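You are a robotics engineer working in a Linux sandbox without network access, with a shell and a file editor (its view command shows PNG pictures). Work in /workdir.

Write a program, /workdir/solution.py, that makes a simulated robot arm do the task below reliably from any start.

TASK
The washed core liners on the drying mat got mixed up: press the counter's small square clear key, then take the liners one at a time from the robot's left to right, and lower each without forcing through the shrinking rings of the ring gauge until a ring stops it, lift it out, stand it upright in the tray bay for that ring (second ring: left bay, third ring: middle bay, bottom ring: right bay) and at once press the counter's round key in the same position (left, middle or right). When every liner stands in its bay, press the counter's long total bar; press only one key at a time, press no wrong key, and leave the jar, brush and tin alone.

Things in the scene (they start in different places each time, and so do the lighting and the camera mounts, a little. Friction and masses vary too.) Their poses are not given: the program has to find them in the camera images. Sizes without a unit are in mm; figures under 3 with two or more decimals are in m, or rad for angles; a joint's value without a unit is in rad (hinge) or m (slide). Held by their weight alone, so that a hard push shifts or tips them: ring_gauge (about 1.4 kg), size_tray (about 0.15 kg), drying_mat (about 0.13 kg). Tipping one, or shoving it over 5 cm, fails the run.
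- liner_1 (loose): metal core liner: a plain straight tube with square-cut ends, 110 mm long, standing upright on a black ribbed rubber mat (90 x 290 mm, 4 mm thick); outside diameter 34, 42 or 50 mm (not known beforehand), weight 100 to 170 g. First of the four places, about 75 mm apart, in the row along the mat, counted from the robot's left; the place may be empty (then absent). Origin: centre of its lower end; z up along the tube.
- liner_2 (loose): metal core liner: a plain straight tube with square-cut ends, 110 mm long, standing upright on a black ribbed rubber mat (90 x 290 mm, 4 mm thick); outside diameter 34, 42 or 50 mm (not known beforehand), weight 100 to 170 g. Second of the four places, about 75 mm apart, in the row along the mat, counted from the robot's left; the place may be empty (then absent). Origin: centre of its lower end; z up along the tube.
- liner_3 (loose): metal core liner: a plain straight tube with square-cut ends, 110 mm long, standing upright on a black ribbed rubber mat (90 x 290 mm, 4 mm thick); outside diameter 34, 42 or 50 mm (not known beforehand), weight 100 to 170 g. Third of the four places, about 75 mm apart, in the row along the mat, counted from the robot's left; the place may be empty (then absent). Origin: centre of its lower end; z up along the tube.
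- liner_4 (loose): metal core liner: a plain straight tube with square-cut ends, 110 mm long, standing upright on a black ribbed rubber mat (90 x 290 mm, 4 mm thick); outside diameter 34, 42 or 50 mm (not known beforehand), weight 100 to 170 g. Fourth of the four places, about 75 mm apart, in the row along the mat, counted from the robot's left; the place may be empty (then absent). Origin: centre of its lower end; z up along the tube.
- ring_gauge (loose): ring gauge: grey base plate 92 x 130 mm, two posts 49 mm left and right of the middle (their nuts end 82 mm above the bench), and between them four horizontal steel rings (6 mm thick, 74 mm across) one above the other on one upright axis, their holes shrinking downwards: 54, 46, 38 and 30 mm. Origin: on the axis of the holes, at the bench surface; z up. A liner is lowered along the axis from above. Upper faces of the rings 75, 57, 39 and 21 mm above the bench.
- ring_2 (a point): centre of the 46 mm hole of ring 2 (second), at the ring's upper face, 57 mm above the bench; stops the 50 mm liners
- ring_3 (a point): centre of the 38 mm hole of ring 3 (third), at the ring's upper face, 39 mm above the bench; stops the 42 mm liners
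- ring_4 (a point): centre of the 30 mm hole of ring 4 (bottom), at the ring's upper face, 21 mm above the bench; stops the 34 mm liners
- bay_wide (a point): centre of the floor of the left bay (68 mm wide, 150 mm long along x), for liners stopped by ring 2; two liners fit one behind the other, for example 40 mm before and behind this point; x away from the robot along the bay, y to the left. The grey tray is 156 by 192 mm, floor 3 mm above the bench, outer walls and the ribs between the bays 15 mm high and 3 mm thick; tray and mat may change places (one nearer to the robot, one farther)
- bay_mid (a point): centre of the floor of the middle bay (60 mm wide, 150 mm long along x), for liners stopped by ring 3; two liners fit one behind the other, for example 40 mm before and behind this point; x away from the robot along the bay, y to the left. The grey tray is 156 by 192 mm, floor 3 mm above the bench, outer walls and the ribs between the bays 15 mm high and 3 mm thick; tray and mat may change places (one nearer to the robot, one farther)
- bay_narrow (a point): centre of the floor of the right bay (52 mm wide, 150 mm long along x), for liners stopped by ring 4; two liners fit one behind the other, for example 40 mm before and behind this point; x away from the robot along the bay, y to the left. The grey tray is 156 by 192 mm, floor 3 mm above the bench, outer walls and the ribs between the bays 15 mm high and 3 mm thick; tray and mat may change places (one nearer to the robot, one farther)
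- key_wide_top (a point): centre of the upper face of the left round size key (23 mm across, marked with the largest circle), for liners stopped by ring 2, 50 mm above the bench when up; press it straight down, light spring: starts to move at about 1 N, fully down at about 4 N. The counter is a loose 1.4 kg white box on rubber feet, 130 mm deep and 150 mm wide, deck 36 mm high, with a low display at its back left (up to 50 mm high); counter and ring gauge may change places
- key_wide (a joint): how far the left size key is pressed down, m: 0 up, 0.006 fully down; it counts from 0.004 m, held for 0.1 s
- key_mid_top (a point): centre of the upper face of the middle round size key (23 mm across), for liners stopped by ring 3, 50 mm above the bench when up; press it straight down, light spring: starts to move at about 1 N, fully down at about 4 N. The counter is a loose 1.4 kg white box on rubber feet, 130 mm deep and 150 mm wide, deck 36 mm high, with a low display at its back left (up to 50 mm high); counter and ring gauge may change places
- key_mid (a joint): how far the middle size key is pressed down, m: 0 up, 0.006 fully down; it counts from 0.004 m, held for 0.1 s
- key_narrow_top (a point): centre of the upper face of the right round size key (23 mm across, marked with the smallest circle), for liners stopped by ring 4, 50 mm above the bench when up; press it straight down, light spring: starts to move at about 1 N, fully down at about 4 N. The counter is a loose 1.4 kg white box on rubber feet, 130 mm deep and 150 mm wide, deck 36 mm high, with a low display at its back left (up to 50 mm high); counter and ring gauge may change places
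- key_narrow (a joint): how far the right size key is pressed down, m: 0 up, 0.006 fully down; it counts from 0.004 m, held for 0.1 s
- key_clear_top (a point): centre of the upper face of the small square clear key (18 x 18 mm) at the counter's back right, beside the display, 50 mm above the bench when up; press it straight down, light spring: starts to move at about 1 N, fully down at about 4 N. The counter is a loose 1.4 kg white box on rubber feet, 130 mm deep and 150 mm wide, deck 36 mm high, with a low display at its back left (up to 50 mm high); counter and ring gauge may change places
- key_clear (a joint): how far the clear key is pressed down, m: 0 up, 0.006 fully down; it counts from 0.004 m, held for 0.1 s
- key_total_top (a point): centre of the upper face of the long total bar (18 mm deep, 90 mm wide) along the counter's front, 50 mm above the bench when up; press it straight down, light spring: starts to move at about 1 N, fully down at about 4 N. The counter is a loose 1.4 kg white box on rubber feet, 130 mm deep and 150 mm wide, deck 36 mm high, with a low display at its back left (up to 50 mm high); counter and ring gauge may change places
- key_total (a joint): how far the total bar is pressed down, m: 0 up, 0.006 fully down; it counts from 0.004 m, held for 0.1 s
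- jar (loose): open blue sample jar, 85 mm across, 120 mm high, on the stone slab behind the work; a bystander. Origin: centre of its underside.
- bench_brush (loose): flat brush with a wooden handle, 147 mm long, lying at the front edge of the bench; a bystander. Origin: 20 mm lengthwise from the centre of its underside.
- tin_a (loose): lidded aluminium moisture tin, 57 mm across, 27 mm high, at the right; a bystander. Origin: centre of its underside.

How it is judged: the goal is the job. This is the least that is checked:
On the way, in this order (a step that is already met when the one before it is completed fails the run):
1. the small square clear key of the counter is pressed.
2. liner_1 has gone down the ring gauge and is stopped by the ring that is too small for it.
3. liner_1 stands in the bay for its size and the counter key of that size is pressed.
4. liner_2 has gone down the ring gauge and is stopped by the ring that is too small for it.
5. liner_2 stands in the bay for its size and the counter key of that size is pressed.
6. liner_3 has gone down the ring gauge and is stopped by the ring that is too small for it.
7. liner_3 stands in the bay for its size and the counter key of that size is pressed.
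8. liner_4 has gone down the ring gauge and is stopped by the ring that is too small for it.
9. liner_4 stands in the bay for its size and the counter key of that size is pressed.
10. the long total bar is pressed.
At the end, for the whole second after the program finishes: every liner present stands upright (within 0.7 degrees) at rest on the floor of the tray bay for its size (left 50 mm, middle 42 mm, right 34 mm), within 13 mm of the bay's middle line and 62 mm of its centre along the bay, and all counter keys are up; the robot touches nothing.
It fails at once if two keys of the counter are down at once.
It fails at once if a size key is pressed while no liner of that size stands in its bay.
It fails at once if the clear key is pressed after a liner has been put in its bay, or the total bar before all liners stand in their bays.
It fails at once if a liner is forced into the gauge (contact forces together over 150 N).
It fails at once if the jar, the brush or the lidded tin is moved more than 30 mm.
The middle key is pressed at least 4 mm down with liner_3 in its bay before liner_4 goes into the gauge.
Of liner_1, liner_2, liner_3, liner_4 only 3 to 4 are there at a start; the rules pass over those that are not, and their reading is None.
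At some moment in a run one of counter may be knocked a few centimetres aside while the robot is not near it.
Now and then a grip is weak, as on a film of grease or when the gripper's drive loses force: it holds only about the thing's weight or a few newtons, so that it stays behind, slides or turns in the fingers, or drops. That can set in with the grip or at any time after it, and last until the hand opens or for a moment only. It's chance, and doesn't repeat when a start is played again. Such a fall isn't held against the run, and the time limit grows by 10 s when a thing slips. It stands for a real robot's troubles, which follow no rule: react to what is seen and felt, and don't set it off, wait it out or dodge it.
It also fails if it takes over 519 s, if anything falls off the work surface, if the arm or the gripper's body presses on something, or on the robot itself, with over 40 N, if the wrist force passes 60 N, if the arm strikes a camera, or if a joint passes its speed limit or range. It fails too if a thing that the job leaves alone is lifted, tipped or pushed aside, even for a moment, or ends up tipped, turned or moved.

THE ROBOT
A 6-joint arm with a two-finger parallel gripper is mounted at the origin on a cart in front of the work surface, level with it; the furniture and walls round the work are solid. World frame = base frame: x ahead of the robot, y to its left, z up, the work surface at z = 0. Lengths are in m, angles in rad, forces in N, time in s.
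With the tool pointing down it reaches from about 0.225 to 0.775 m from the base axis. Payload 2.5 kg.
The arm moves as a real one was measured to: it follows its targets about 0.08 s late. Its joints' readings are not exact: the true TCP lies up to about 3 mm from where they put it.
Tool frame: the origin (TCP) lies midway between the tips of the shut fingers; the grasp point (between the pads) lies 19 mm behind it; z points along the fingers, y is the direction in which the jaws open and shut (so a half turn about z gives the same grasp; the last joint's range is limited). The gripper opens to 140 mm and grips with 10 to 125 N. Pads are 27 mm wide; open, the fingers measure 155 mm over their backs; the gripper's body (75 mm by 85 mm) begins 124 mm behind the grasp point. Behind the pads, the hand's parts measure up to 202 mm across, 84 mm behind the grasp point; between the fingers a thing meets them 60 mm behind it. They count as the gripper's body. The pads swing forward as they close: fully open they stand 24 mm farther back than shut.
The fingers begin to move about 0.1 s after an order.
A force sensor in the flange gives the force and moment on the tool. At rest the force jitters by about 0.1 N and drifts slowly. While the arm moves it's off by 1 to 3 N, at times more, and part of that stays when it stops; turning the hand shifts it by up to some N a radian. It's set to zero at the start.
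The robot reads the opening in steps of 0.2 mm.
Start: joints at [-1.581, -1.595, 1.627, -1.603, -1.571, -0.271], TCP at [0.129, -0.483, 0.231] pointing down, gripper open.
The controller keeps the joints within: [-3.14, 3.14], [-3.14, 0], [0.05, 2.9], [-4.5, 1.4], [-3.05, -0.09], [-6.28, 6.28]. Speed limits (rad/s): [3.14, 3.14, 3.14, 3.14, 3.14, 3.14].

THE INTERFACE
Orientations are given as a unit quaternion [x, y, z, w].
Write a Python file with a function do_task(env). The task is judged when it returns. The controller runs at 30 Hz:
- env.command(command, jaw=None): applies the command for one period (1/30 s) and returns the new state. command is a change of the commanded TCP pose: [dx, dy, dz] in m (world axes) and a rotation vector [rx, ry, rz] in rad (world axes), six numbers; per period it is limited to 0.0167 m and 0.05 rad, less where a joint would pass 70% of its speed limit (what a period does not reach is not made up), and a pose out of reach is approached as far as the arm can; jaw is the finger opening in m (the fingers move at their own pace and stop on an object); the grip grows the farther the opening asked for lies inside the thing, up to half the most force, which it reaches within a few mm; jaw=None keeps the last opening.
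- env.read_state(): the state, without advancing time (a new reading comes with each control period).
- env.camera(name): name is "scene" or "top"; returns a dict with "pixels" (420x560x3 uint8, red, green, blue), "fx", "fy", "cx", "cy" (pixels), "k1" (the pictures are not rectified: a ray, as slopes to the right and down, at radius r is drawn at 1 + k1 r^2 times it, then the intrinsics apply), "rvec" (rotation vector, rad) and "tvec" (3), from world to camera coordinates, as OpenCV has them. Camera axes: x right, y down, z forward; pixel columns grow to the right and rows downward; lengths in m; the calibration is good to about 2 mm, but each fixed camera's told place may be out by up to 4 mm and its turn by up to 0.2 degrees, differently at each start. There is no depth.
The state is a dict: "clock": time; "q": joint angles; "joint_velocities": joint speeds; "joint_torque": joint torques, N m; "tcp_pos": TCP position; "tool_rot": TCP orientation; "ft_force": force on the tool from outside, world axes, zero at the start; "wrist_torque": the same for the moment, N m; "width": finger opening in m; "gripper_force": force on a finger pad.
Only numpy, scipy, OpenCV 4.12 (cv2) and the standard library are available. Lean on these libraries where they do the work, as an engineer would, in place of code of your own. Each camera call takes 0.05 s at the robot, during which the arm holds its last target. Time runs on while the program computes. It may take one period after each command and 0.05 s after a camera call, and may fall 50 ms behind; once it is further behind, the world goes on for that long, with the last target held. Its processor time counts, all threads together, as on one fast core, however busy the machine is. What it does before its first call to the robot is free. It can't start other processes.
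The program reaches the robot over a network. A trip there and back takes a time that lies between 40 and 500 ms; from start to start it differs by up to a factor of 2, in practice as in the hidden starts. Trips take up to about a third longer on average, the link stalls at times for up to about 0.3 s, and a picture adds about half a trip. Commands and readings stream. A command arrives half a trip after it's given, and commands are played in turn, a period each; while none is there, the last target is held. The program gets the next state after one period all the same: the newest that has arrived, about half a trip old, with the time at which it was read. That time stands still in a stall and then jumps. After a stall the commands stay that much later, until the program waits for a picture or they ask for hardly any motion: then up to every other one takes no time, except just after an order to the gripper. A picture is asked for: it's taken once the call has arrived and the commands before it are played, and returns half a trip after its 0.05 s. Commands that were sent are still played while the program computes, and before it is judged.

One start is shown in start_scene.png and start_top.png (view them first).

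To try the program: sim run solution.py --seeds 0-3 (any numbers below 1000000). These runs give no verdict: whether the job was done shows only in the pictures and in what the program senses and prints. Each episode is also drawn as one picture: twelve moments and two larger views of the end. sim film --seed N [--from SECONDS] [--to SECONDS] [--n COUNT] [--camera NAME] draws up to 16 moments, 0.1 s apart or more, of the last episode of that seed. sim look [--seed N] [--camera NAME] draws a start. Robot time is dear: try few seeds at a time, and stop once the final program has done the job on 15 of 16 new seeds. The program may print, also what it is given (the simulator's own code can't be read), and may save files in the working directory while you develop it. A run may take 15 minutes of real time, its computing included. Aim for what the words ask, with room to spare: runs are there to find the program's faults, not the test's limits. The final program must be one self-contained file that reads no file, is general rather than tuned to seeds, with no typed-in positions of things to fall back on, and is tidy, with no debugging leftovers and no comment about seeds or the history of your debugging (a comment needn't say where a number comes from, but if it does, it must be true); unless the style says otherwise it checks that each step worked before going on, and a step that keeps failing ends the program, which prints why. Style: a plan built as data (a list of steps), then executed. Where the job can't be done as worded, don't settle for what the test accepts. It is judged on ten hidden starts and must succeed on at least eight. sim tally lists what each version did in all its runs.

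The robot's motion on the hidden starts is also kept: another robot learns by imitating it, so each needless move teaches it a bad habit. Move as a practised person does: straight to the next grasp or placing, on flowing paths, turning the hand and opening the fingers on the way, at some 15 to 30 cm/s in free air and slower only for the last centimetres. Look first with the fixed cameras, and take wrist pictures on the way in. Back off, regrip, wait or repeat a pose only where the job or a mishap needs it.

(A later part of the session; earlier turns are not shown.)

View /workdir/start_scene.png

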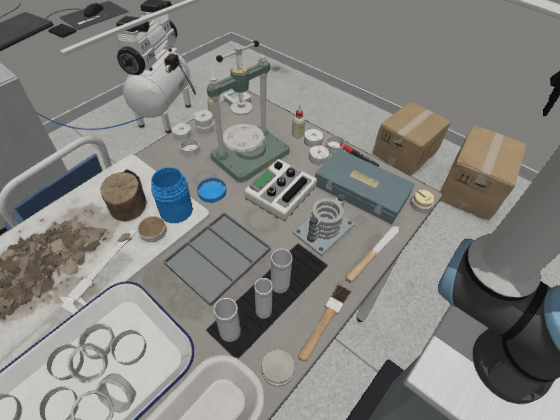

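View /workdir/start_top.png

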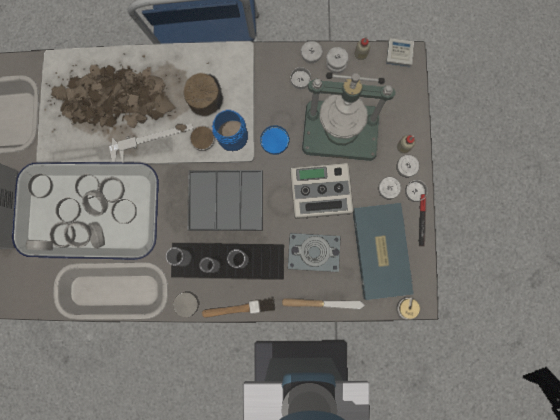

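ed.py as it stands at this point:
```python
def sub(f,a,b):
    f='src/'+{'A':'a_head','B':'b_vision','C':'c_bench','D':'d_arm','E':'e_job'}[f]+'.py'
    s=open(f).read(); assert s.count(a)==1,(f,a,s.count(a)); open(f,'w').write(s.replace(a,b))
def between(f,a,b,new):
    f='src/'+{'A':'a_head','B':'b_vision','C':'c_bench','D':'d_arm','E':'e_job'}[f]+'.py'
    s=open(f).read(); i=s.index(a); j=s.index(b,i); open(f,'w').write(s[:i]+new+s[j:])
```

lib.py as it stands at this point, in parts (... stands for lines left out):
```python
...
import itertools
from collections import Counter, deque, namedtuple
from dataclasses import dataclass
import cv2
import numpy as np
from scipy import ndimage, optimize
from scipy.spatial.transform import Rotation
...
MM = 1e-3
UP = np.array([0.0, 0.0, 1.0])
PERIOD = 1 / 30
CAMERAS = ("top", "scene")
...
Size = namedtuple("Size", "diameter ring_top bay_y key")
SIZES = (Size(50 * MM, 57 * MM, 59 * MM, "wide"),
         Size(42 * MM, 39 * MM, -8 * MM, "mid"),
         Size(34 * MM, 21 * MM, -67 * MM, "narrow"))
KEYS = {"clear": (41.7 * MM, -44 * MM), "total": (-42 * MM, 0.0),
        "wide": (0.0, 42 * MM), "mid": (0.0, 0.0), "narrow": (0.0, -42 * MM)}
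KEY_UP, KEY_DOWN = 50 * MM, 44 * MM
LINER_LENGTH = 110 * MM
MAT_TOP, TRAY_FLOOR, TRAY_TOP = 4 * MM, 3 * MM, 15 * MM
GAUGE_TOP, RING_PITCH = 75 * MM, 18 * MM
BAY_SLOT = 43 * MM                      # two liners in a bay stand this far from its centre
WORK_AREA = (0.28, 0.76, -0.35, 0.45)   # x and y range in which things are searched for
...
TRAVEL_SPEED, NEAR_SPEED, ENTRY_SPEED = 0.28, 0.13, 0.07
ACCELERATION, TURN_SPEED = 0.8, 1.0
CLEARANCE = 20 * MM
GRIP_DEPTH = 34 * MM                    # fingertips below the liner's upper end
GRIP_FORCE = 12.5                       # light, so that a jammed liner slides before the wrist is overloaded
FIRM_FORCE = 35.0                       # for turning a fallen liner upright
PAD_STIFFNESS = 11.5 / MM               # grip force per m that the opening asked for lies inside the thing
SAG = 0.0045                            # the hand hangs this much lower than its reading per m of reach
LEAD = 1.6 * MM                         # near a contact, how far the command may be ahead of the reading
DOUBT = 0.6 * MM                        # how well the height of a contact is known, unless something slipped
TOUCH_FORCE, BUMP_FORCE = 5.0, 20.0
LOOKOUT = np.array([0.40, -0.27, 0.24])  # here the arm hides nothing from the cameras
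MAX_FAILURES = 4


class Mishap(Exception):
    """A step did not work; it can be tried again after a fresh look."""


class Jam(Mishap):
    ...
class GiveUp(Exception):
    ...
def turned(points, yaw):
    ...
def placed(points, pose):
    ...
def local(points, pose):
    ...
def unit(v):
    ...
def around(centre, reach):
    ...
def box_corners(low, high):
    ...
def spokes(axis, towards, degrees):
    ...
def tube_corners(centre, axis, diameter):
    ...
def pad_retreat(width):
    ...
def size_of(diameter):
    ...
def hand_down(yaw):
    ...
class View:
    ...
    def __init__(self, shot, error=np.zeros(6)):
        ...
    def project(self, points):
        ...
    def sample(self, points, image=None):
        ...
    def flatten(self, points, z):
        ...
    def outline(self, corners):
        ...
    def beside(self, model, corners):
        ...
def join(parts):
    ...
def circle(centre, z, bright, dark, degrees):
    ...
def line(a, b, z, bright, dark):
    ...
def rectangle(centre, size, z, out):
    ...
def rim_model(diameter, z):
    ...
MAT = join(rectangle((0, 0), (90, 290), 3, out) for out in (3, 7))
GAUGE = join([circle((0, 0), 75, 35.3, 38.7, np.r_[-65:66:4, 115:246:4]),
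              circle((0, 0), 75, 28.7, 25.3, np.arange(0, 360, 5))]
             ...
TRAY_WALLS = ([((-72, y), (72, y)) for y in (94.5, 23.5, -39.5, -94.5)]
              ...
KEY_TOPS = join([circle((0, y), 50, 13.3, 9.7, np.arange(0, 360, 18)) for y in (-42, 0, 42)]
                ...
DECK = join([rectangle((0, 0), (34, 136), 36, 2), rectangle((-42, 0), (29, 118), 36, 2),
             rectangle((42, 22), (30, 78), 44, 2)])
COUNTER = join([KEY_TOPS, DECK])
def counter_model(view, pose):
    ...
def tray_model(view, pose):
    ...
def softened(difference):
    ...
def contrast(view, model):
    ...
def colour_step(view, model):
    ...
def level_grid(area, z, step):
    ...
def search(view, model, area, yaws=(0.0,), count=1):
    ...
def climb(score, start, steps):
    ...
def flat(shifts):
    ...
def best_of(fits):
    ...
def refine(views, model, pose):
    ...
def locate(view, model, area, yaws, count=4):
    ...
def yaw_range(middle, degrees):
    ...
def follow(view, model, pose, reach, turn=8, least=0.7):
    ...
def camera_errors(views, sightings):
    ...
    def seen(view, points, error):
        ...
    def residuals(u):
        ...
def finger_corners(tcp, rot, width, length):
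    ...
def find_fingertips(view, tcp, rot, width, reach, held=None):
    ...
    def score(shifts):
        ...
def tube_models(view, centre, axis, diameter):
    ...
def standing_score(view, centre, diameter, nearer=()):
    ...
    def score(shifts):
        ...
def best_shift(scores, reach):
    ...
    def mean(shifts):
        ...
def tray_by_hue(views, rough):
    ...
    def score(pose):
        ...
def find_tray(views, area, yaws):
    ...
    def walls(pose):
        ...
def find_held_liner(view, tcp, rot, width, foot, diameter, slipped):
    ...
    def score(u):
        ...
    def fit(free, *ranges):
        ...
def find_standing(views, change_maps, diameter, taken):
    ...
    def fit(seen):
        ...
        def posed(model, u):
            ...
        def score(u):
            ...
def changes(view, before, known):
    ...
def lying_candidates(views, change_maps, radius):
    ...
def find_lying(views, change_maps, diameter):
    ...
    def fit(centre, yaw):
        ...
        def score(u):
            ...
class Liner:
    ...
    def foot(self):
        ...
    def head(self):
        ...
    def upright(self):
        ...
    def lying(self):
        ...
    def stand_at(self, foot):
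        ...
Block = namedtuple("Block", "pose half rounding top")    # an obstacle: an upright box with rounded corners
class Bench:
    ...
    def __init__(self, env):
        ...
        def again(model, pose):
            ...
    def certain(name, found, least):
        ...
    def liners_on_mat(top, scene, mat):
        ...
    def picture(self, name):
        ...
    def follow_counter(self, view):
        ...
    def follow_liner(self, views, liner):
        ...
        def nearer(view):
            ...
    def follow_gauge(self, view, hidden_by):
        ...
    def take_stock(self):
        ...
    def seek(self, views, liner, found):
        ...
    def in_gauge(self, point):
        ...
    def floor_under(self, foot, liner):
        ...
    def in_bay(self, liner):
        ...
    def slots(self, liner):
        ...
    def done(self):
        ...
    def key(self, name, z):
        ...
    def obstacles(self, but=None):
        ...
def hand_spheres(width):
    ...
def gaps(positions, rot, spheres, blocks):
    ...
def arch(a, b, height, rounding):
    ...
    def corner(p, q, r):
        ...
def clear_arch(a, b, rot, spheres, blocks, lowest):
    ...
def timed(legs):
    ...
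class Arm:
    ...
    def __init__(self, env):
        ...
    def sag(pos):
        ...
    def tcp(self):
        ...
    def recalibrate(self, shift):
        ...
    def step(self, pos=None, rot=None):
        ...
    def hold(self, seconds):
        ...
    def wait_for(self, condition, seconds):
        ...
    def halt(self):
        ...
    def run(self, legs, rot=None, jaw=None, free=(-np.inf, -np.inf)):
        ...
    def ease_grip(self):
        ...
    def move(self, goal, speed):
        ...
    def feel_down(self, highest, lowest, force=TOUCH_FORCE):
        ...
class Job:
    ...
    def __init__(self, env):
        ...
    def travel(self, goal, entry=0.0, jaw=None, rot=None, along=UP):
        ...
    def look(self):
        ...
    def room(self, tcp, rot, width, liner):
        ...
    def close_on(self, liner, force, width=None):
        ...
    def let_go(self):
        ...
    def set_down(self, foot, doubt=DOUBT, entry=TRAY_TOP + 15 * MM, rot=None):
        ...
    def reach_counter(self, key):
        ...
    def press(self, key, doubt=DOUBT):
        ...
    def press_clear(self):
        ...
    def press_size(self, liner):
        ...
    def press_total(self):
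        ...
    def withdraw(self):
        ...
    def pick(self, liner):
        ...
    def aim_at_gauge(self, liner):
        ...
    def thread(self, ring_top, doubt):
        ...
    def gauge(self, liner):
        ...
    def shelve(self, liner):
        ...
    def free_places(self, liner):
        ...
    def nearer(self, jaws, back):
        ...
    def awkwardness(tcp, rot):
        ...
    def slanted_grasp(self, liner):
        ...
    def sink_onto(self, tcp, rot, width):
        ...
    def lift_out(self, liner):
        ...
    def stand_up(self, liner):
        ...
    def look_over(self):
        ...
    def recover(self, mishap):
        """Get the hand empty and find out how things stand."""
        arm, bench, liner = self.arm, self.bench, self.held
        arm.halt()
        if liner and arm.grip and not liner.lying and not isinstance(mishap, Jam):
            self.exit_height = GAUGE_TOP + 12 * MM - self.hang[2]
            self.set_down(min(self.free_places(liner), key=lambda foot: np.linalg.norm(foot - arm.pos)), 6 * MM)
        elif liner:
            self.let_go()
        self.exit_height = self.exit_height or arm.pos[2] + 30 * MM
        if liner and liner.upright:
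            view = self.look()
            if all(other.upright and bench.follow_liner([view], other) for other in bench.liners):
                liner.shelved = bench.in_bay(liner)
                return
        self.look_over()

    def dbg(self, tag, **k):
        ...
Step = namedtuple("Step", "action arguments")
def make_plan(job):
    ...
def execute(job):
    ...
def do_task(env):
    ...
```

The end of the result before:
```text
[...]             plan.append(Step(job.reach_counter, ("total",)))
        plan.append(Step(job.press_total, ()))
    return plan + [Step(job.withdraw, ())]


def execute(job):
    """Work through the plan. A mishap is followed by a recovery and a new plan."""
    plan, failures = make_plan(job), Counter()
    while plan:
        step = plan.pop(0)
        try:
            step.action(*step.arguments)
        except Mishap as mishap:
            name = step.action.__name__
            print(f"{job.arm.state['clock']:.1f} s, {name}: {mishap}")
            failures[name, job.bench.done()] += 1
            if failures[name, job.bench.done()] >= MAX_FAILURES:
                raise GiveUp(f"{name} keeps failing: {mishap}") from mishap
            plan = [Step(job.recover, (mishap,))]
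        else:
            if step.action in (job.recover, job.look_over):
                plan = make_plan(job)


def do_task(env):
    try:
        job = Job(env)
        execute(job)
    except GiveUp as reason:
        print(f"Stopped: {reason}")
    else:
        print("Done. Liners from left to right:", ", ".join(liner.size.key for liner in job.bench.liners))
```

```bash
cd /workdir && cat > e1.py <<'E'
from ed import *
sub('A','MAX_FAILURES = 4','MAX_FAILURES = 6')
sub('E','''        if liner and liner.upright:
            view = self.look()''','''        if liner and liner.upright and not bench.in_gauge(liner.foot):
            view = self.look()''')
E
python3 e1.py; cat src/[a-e]_*.py > lib.py; cat t3.py; time python3 t3.py 2>&1 | tail -70
```

```text
from lib import *
from v import load
import lib,os,io,contextlib,time
from multiprocessing import Pool
np.set_printoptions(precision=1,suppress=True,linewidth=200)
class E:
    def __init__(s,d): s.d=d
    def camera(s,n): return s.d[n][0]
def one(i):
    f=io.StringIO(); t=time.process_time()
    with contextlib.redirect_stdout(f):
        try: b=Bench(E(load(i)))
        except GiveUp as e: return str((i,e))+f.getvalue()
    t=time.process_time()-t
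    G=[refine([v],GAUGE,b.gauge)[0] for v in b.first]; TT=[refine([v],tray_model(v,b.tray),b.tray)[0] for v in b.first]
    return '%d %s %s tray %s dT %s dG %s g %s %.1fs'%(i,[round(l.diameter*1e3) for l in b.liners],f.getvalue().replace('DBG',''),b.tray[:2]*1e3,(TT[1]-TT[0])[:2]*1e3,(G[1]-G[0])[:2]*1e3,b.gauge[:2]*1e3,t)
with Pool(4) as p: print('\n'.join(p.map(one,range(int(os.environ.get('S',0)),len(os.listdir('data'))))))
0 [42, 34, 42, 50]  mat 1.92  gauge 1.48  counter 2.12 (2.0 4.6) (1.9 5.0) (1.8 5.4) (1.6 5.6)  tray 2.21  tray [467.3 195.3] dT [-0.9  0.4] dG [-1.   0.7] g [637.6 -35.8] 2.4s
1 [34, 42, 50]  mat 2.31  gauge 1.49  counter 2.00 (1.9 4.8) (1.8 5.6) (1.5 5.6)  tray 2.19  tray [608.4 197.4] dT [-0.4 -0.3] dG [-0.1 -0.1] g [624.2 -46.8] 2.0s
2 [42, 34, 42, 50]  mat 1.95  gauge 1.28  counter 2.03 (1.9 4.5) (1.7 4.3) (1.7 5.2) (1.7 4.9)  tray 1.84  tray [460.9 198.8] dT [-0.2  1.4] dG [-0.7  1. ] g [480.6 -29.2] 2.4s
3 [42, 34, 42, 50]  mat 2.09  gauge 1.22  counter 1.98 (1.8 4.8) (1.7 5.5) (1.4 6.1) (1.3 5.9)  tray 2.42  tray [611.4 200.6] dT [0.3 0.1] dG [-0.5  1. ] g [482.2 -31. ] 2.2s
4 [42, 34, 42]  mat 2.27  gauge 1.62  counter 1.87 (1.8 6.1) (1.7 7.0) (1.5 6.1)  tray 1.79  tray [607.6 198.1] dT [ 0.4 -0.3] dG [0.1 0.1] g [640.9 -38. ] 1.9s
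5 [42, 34, 42]  mat 2.32  gauge 1.52  counter 2.02 (1.8 4.6) (1.7 5.4) (1.7 4.5)  tray 2.32  tray [471.4 200.5] dT [-0.2 -0.7] dG [ 0.1 -0.1] g [479.5 -18.9] 2.3s
6 [42, 42, 50]  mat 1.89  gauge 1.36  counter 1.63 (1.6 4.2) (1.5 4.9) (1.5 5.6)  tray 2.37  tray [458.7 203.1] dT [0.2 0.1] dG [-0.4  0.4] g [472.3 -29. ] 2.1s
7 [42, 34, 42, 50]  mat 2.11  gauge 1.53  counter 1.94 (2.0 5.0) (1.8 5.9) (1.5 6.3) (1.5 6.2)  tray 2.17  tray [611.4 206.1] dT [-0.5 -0.1] dG [-0.8  0.3] g [629.5 -47. ] 1.9s
8 [42, 42, 50]  mat 1.80  gauge 1.19  counter 2.08 (1.7 4.4) (1.7 4.8) (1.6 5.4)  tray 1.93  tray [474.5 197.9] dT [-0.3 -1.1] dG [-0.8  0.2] g [481.3 -20.6] 2.1s
9 [42, 42, 50]  mat 2.16  gauge 1.67  counter 1.83 (2.0 4.8) (1.9 5.2) (1.8 5.7)  tray 2.44  tray [463.5 207.4] dT [0.1 0.1] dG [-0.4  0.3] g [631.2 -49.3] 2.2s
10 [34, 42, 50]  mat 2.23  gauge 1.58  counter 1.86 (2.0 5.7) (1.8 6.1) (1.7 6.9)  tray 1.63  tray [620.1 207.8] dT [0.4 0.5] dG [0.1 0.3] g [483.4 -18.7] 2.3s
11 [42, 42, 50]  mat 1.92  gauge 1.24  counter 2.00 (1.9 4.5) (1.7 4.9) (1.6 5.7)  tray 2.57  tray [453.  199.1] dT [5.  1.6] dG [0.  0.2] g [468.7 -37.5] 2.3s
12 [42, 34, 42, 50]  mat 2.19  gauge 1.56  counter 2.12 (1.9 6.0) (1.8 6.0) (1.6 6.6) (1.5 7.0)  tray 2.26  tray [609.9 207.1] dT [-0.4 -0.4] dG [-0.3  0.3] g [476.6 -30. ] 2.4s
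13 [42, 34, 42, 50]  mat 1.83  gauge 1.43  counter 2.08 (1.9 5.8) (1.7 6.2) (1.6 6.3) (1.4 6.9)  tray 1.88  tray [606.8 207.5] dT [-0.9 -0. ] dG [-0.2 -0. ] g [639.4 -47.8] 2.3s
14 [42, 34, 42, 50]  mat 2.13  gauge 1.48  counter 2.19 (2.0 4.1) (1.7 5.5) (1.6 5.9) (1.6 5.3)  tray 2.26  tray [618.1 204.2] dT [0.1 0.3] dG [-0.3  0.2] g [631.8 -33. ] 2.2s
15 [34, 42, 50]  mat 2.05  gauge 1.36  counter 1.73 (1.6 5.0) (1.6 5.1) (1.4 4.6)  tray 2.01  tray [467.7 205.1] dT [ 0.4 -0.7] dG [-0.3  0.8] g [483.3 -38.6] 2.1s
16 [42, 34, 42]  mat 1.84  gauge 1.33  counter 2.08 (1.6 5.2) (1.6 4.5) (1.4 5.4)  tray 2.17  tray [468.9 202.5] dT [0.9 0.4] dG [-0.2  0.6] g [470.6 -35.8] 2.1s
17 [34, 42, 50]  mat 1.89  gauge 1.50  counter 1.89 (1.8 4.4) (1.6 4.4) (1.6 5.0)  tray 2.37  tray [466.8 197.7] dT [0.1 0.6] dG [-0.4  0. ] g [621.3 -50.6] 1.9s
18 [42, 34, 42, 50]  mat 2.11  gauge 1.55  counter 2.12 (2.1 5.4) (1.9 6.0) (1.6 6.4) (1.5 6.5)  tray 2.00  tray [612.2 209.6] dT [-0.6 -0.5] dG [-0.3 -0. ] g [470.1 -18.7] 1.9s
19 [42, 34, 42, 50]  mat 2.21  gauge 1.60  counter 2.03 (2.0 5.5) (1.8 5.9) (1.7 7.0) (1.6 6.6)  tray 2.08  tray [621.5 193.2] dT [0.1 0.1] dG [-0. -0.] g [627.6 -42.4] 2.2s
20 [42, 34, 42, 50]  mat 2.06  gauge 1.45  counter 2.19 (1.8 4.2) (1.8 4.5) (1.7 5.8) (1.7 5.2)  tray 1.87  tray [469.5 203.7] dT [ 0.5 -0.5] dG [-0.4 -0.1] g [634.  -51.8] 2.2s
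21 [42, 34, 50]  mat 1.96  gauge 1.63  counter 1.83 (1.6 4.9) (1.6 6.1) (1.5 5.2)  tray 2.07  tray [469.9 197.6] dT [1.4 0.2] dG [-0.1  0.3] g [638.  -50.6] 2.1s
22 [42, 34, 42, 50]  mat 2.11  gauge 1.40  counter 1.95 (2.0 4.4) (1.9 4.2) (1.8 4.4) (1.7 5.0)  tray 2.03  tray [469.3 209.6] dT [-0.7 -0.9] dG [-0.2 -0. ] g [473.9 -31.5] 1.9s
23 [42, 42, 50]  mat 2.08  gauge 1.45  counter 1.90 (1.9 5.0) (1.6 6.1) (1.4 6.6)  tray 2.20  tray [622.9 206.8] dT [-0.9  1.5] dG [-0.3  0.1] g [472. -25.] 2.0s
24 [42, 42, 50]  mat 1.90  gauge 1.41  counter 2.10 (1.9 4.8) (1.7 4.7) (1.6 6.4)  tray 2.14  tray [470.  199.6] dT [-0.3  0.6] dG [-0.7  0.3] g [630.2 -44.1] 2.0s
25 [42, 42, 50]  mat 1.83  gauge 1.15  counter 1.97 (1.7 4.4) (1.7 5.2) (1.4 5.8)  tray 1.90  tray [607.2 204.8] dT [-0.5  5.4] dG [-0.4  0.2] g [626.4 -42.6] 2.0s
26 [34, 42, 50]  mat 2.22  gauge 1.65  counter 2.02 (1.9 4.6) (1.8 6.1) (1.6 6.6)  tray 1.81  tray [616.4 195.2] dT [-0.1 -0.4] dG [-0.4  0. ] g [639.2 -29.7] 2.1s
27 [42, 34, 42]  mat 1.88  gauge 1.02  counter 1.84 (1.5 5.2) (1.5 4.6) (1.3 5.9)  tray 2.28  tray [457.3 193.1] dT [-7.2 -0.5] dG [-0.3 -0.1] g [474.3 -33.5] 1.8s
28 [42, 42, 50]  mat 1.90  gauge 1.31  counter 2.00 (1.8 3.8) (1.7 4.5) (1.5 4.7)  tray 2.11  tray [459.3 205.9] dT [-0.5  0.9] dG [-0.6  0.3] g [636.5 -53.4] 2.0s
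29 [42, 34, 42]  mat 2.17  gauge 1.39  counter 1.87 (1.8 5.3) (1.8 4.9) (1.6 5.6)  tray 2.53  tray [460.2 204.7] dT [-0.2 -0.4] dG [-0.3  0.3] g [465.8 -30.4] 2.0s
30 [42, 34, 42]  mat 2.01  gauge 1.16  counter 1.88 (1.7 5.1) (1.7 5.2) (1.5 5.7)  tray 1.90  tray [457.9 196.1] dT [-0.4 -1.1] dG [-0.1  0.1] g [472.  -32.4] 1.9s
31 [42, 34, 42, 50]  mat 1.94  gauge 1.45  counter 1.90 (1.7 4.6) (1.6 6.4) (1.5 5.5) (1.4 6.3)  tray 1.89  tray [623.3 204.9] dT [-1.   0.3] dG [-0.2  0.3] g [639.9 -33.3] 2.2s
32 [42, 34, 42, 50]  mat 2.02  gauge 1.32  counter 1.87 (1.9 4.9) (1.8 5.2) (1.7 6.0) (1.5 4.9)  tray 2.03  tray [473.1 203.4] dT [ 0.2 -0.9] dG [-0.4  0.3] g [468.6 -26.5] 2.5s
33 [42, 34, 42]  mat 2.10  gauge 1.44  counter 2.03 (1.6 4.6) (1.4 4.7) (1.4 5.3)  tray 1.71  tray [468.8 193.7] dT [-4.  -2.7] dG [-0.2  0.4] g [627.1 -34.2] 2.1s
34 [42, 34, 42, 50]  mat 1.97  gauge 1.26  counter 1.92 (1.9 5.2) (1.7 5.7) (1.5 6.0) (1.5 6.0)  tray 2.20  tray [620.3 197.5] dT [-0.1  0.5] dG [-0.1  0.5] g [470.2 -22.8] 2.4s
35 [42, 34, 42]  mat 2.09  gauge 1.49  counter 2.10 (1.8 4.8) (1.8 5.1) (1.7 5.8)  tray 2.42  tray [472.8 202.9] dT [-0.3 -0.8] dG [-0.3  0.3] g [478.8 -28.6] 2.2s
36 [42, 34, 50]  mat 2.23  gauge 1.58  counter 1.87 (1.9 5.3) (1.7 6.0) (1.5 5.9)  tray 2.32  tray [611.1 204. ] dT [0.  0.2] dG [-0.4  0.2] g [480.4 -29.5] 2.0s
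37 [34, 42, 50]  mat 1.87  gauge 1.08  counter 2.01 (1.8 5.5) (1.6 6.3) (1.3 6.1)  tray 2.23  tray [619.4 193.1] dT [-0.6  0.7] dG [-0.5  0.7] g [480.3 -35.3] 2.1s
38 [42, 34, 50]  mat 1.89  gauge 1.15  counter 1.92 (1.7 5.6) (1.6 6.4) (1.5 6.2)  tray 2.32  tray [618.6 193.6] dT [ 0.8 -0.1] dG [-0.6  1. ] g [475.4 -24.2] 2.3s
39 [42, 42, 50]  mat 1.94  gauge 1.31  counter 1.95 (1.9 4.5) (1.8 5.7) (1.6 6.5)  tray 2.35  tray [605.  199.2] dT [1.1 8.3] dG [-0.7  0.3] g [481.6 -27.1] 2.1s
40 [42, 34, 42, 50]  mat 1.84  gauge 1.22  counter 1.78 (1.7 4.5) (1.7 4.1) (1.6 4.0) (1.6 5.1)  tray 2.06  tray [470.2 197.6] dT [-0.1 -0. ] dG [-0.5  0.6] g [480.8 -36.9] 2.2s
41 [42, 34, 50]  mat 2.06  gauge 1.53  counter 1.99 (2.0 5.4) (1.7 6.7) (1.6 6.8)  tray 1.75  tray [625.4 195.4] dT [-0.  -0.3] dG [-0.1  0. ] g [635.1 -37. ] 2.2s
42 [42, 34, 42, 50]  mat 1.93  gauge 1.49  counter 1.95 (1.7 4.6) (1.7 3.8) (1.7 4.9) (1.5 4.5)  tray 2.29  tray [464.4 202.5] dT [-0.6  1. ] dG [-0.7  0.3] g [625.1 -40.6] 2.4s
43 [42, 42, 50]  mat 1.76  gauge 1.27  counter 1.94 (1.6 4.4) (1.5 4.2) (1.3 5.2)  tray 2.10  tray [468.3 200.2] dT [-0.3 -0.8] dG [-0.7  0.6] g [626.1 -50.2] 1.8s
44 [42, 34, 42, 50]  mat 2.17  gauge 1.42  counter 2.23 (2.2 5.2) (1.9 6.3) (1.8 6.9) (1.8 6.6)  tray 2.02  tray [605.6 201.3] dT [ 0.  -0.8] dG [-0.8  0.3] g [479.4 -37.7] 2.4s
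45 [42, 42, 50]  mat 1.97  gauge 1.30  counter 1.95 (1.7 5.1) (1.7 5.1) (1.6 5.6)  tray 2.45  tray [465.8 194. ] dT [1.1 0. ] dG [-0.2  0.5] g [473.3 -38.9] 2.1s
46 [42, 34, 42]  mat 1.94  gauge 1.51  counter 1.88 (1.7 6.1) (1.5 6.3) (1.4 6.0)  tray 2.52  tray [614.1 205.9] dT [-0.2 -0.3] dG [-0.1  0.2] g [635.4 -42.6] 2.0s
47 [42, 42, 50]  mat 2.15  gauge 1.44  counter 1.90 (1.9 4.2) (1.9 5.5) (1.4 5.6)  tray 1.94  tray [618.3 202. ] dT [-0.4  0.7] dG [-0.4  0.2] g [469.3 -18.3] 2.0s
48 [42, 42, 50]  mat 1.90  gauge 1.43  counter 2.01 (1.6 5.8) (1.6 4.1) (1.5 6.5)  tray 2.38  tray [622.9 199.1] dT [-2.8 -2.9] dG [-0.6  0.2] g [486.4 -30.7] 2.3s
49 [42, 34, 42, 50]  mat 1.71  gauge 1.31  counter 1.89 (1.7 4.8) (1.5 4.6) (1.4 5.6) (1.4 4.7)  tray 2.18  tray [477.7 202.6] dT [-0.2 -7.6] dG [-0.2  0.5] g [482.  -32.7] 2.2s
50 [42, 34, 42, 50]  mat 2.29  gauge 1.36  counter 2.04 (2.0 5.2) (1.8 6.4) (1.6 6.9) (1.5 6.5)  tray 2.34  tray [610.5 201.3] dT [-0.2 -0.2] dG [-0.5 -0. ] g [626.  -42.9] 2.2s
51 [34, 42, 50]  mat 1.80  gauge 1.11  counter 1.89 (1.7 4.5) (1.7 5.2) (1.6 4.5)  tray 2.00  tray [465.8 196.4] dT [-0.2  2.7] dG [-0.5  0.5] g [483.9 -35.1] 1.8s
52 [42, 34, 42, 50]  mat 1.99  gauge 1.50  counter 1.67 (1.7 4.9) (1.7 6.4) (1.7 4.8) (1.6 4.7)  tray 2.20  tray [460. 195.] dT [ 0.  -0.3] dG [-0.3  0.7] g [639.1 -39.9] 2.1s
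53 [42, 34, 42, 50]  mat 1.87  gauge 1.52  counter 1.91 (1.8 5.0) (1.7 5.1) (1.6 5.9) (1.5 5.2)  tray 2.08  tray [468.4 195.7] dT [ 0.1 -0. ] dG [-0.7  0.9] g [625.4 -33.8] 2.2s
54 [42, 42, 50]  mat 1.71  gauge 1.23  counter 2.07 (1.7 4.7) (1.5 4.7) (1.4 5.4)  tray 2.28  tray [464.6 201.6] dT [-0.2 -0.4] dG [-0.4  0.6] g [472.2 -31.5] 2.0s
55 [42, 34, 42, 50]  mat 1.79  gauge 1.20  counter 2.02 (2.0 5.2) (1.8 4.8) (1.7 5.5) (1.7 4.8)  tray 2.05  tray [465.3 199.4] dT [-3.7  0.1] dG [-0.8  0.8] g [637.1 -53.9] 2.1s

real	0m36.979s
user	1m58.553s
sys	0m6.944s
```

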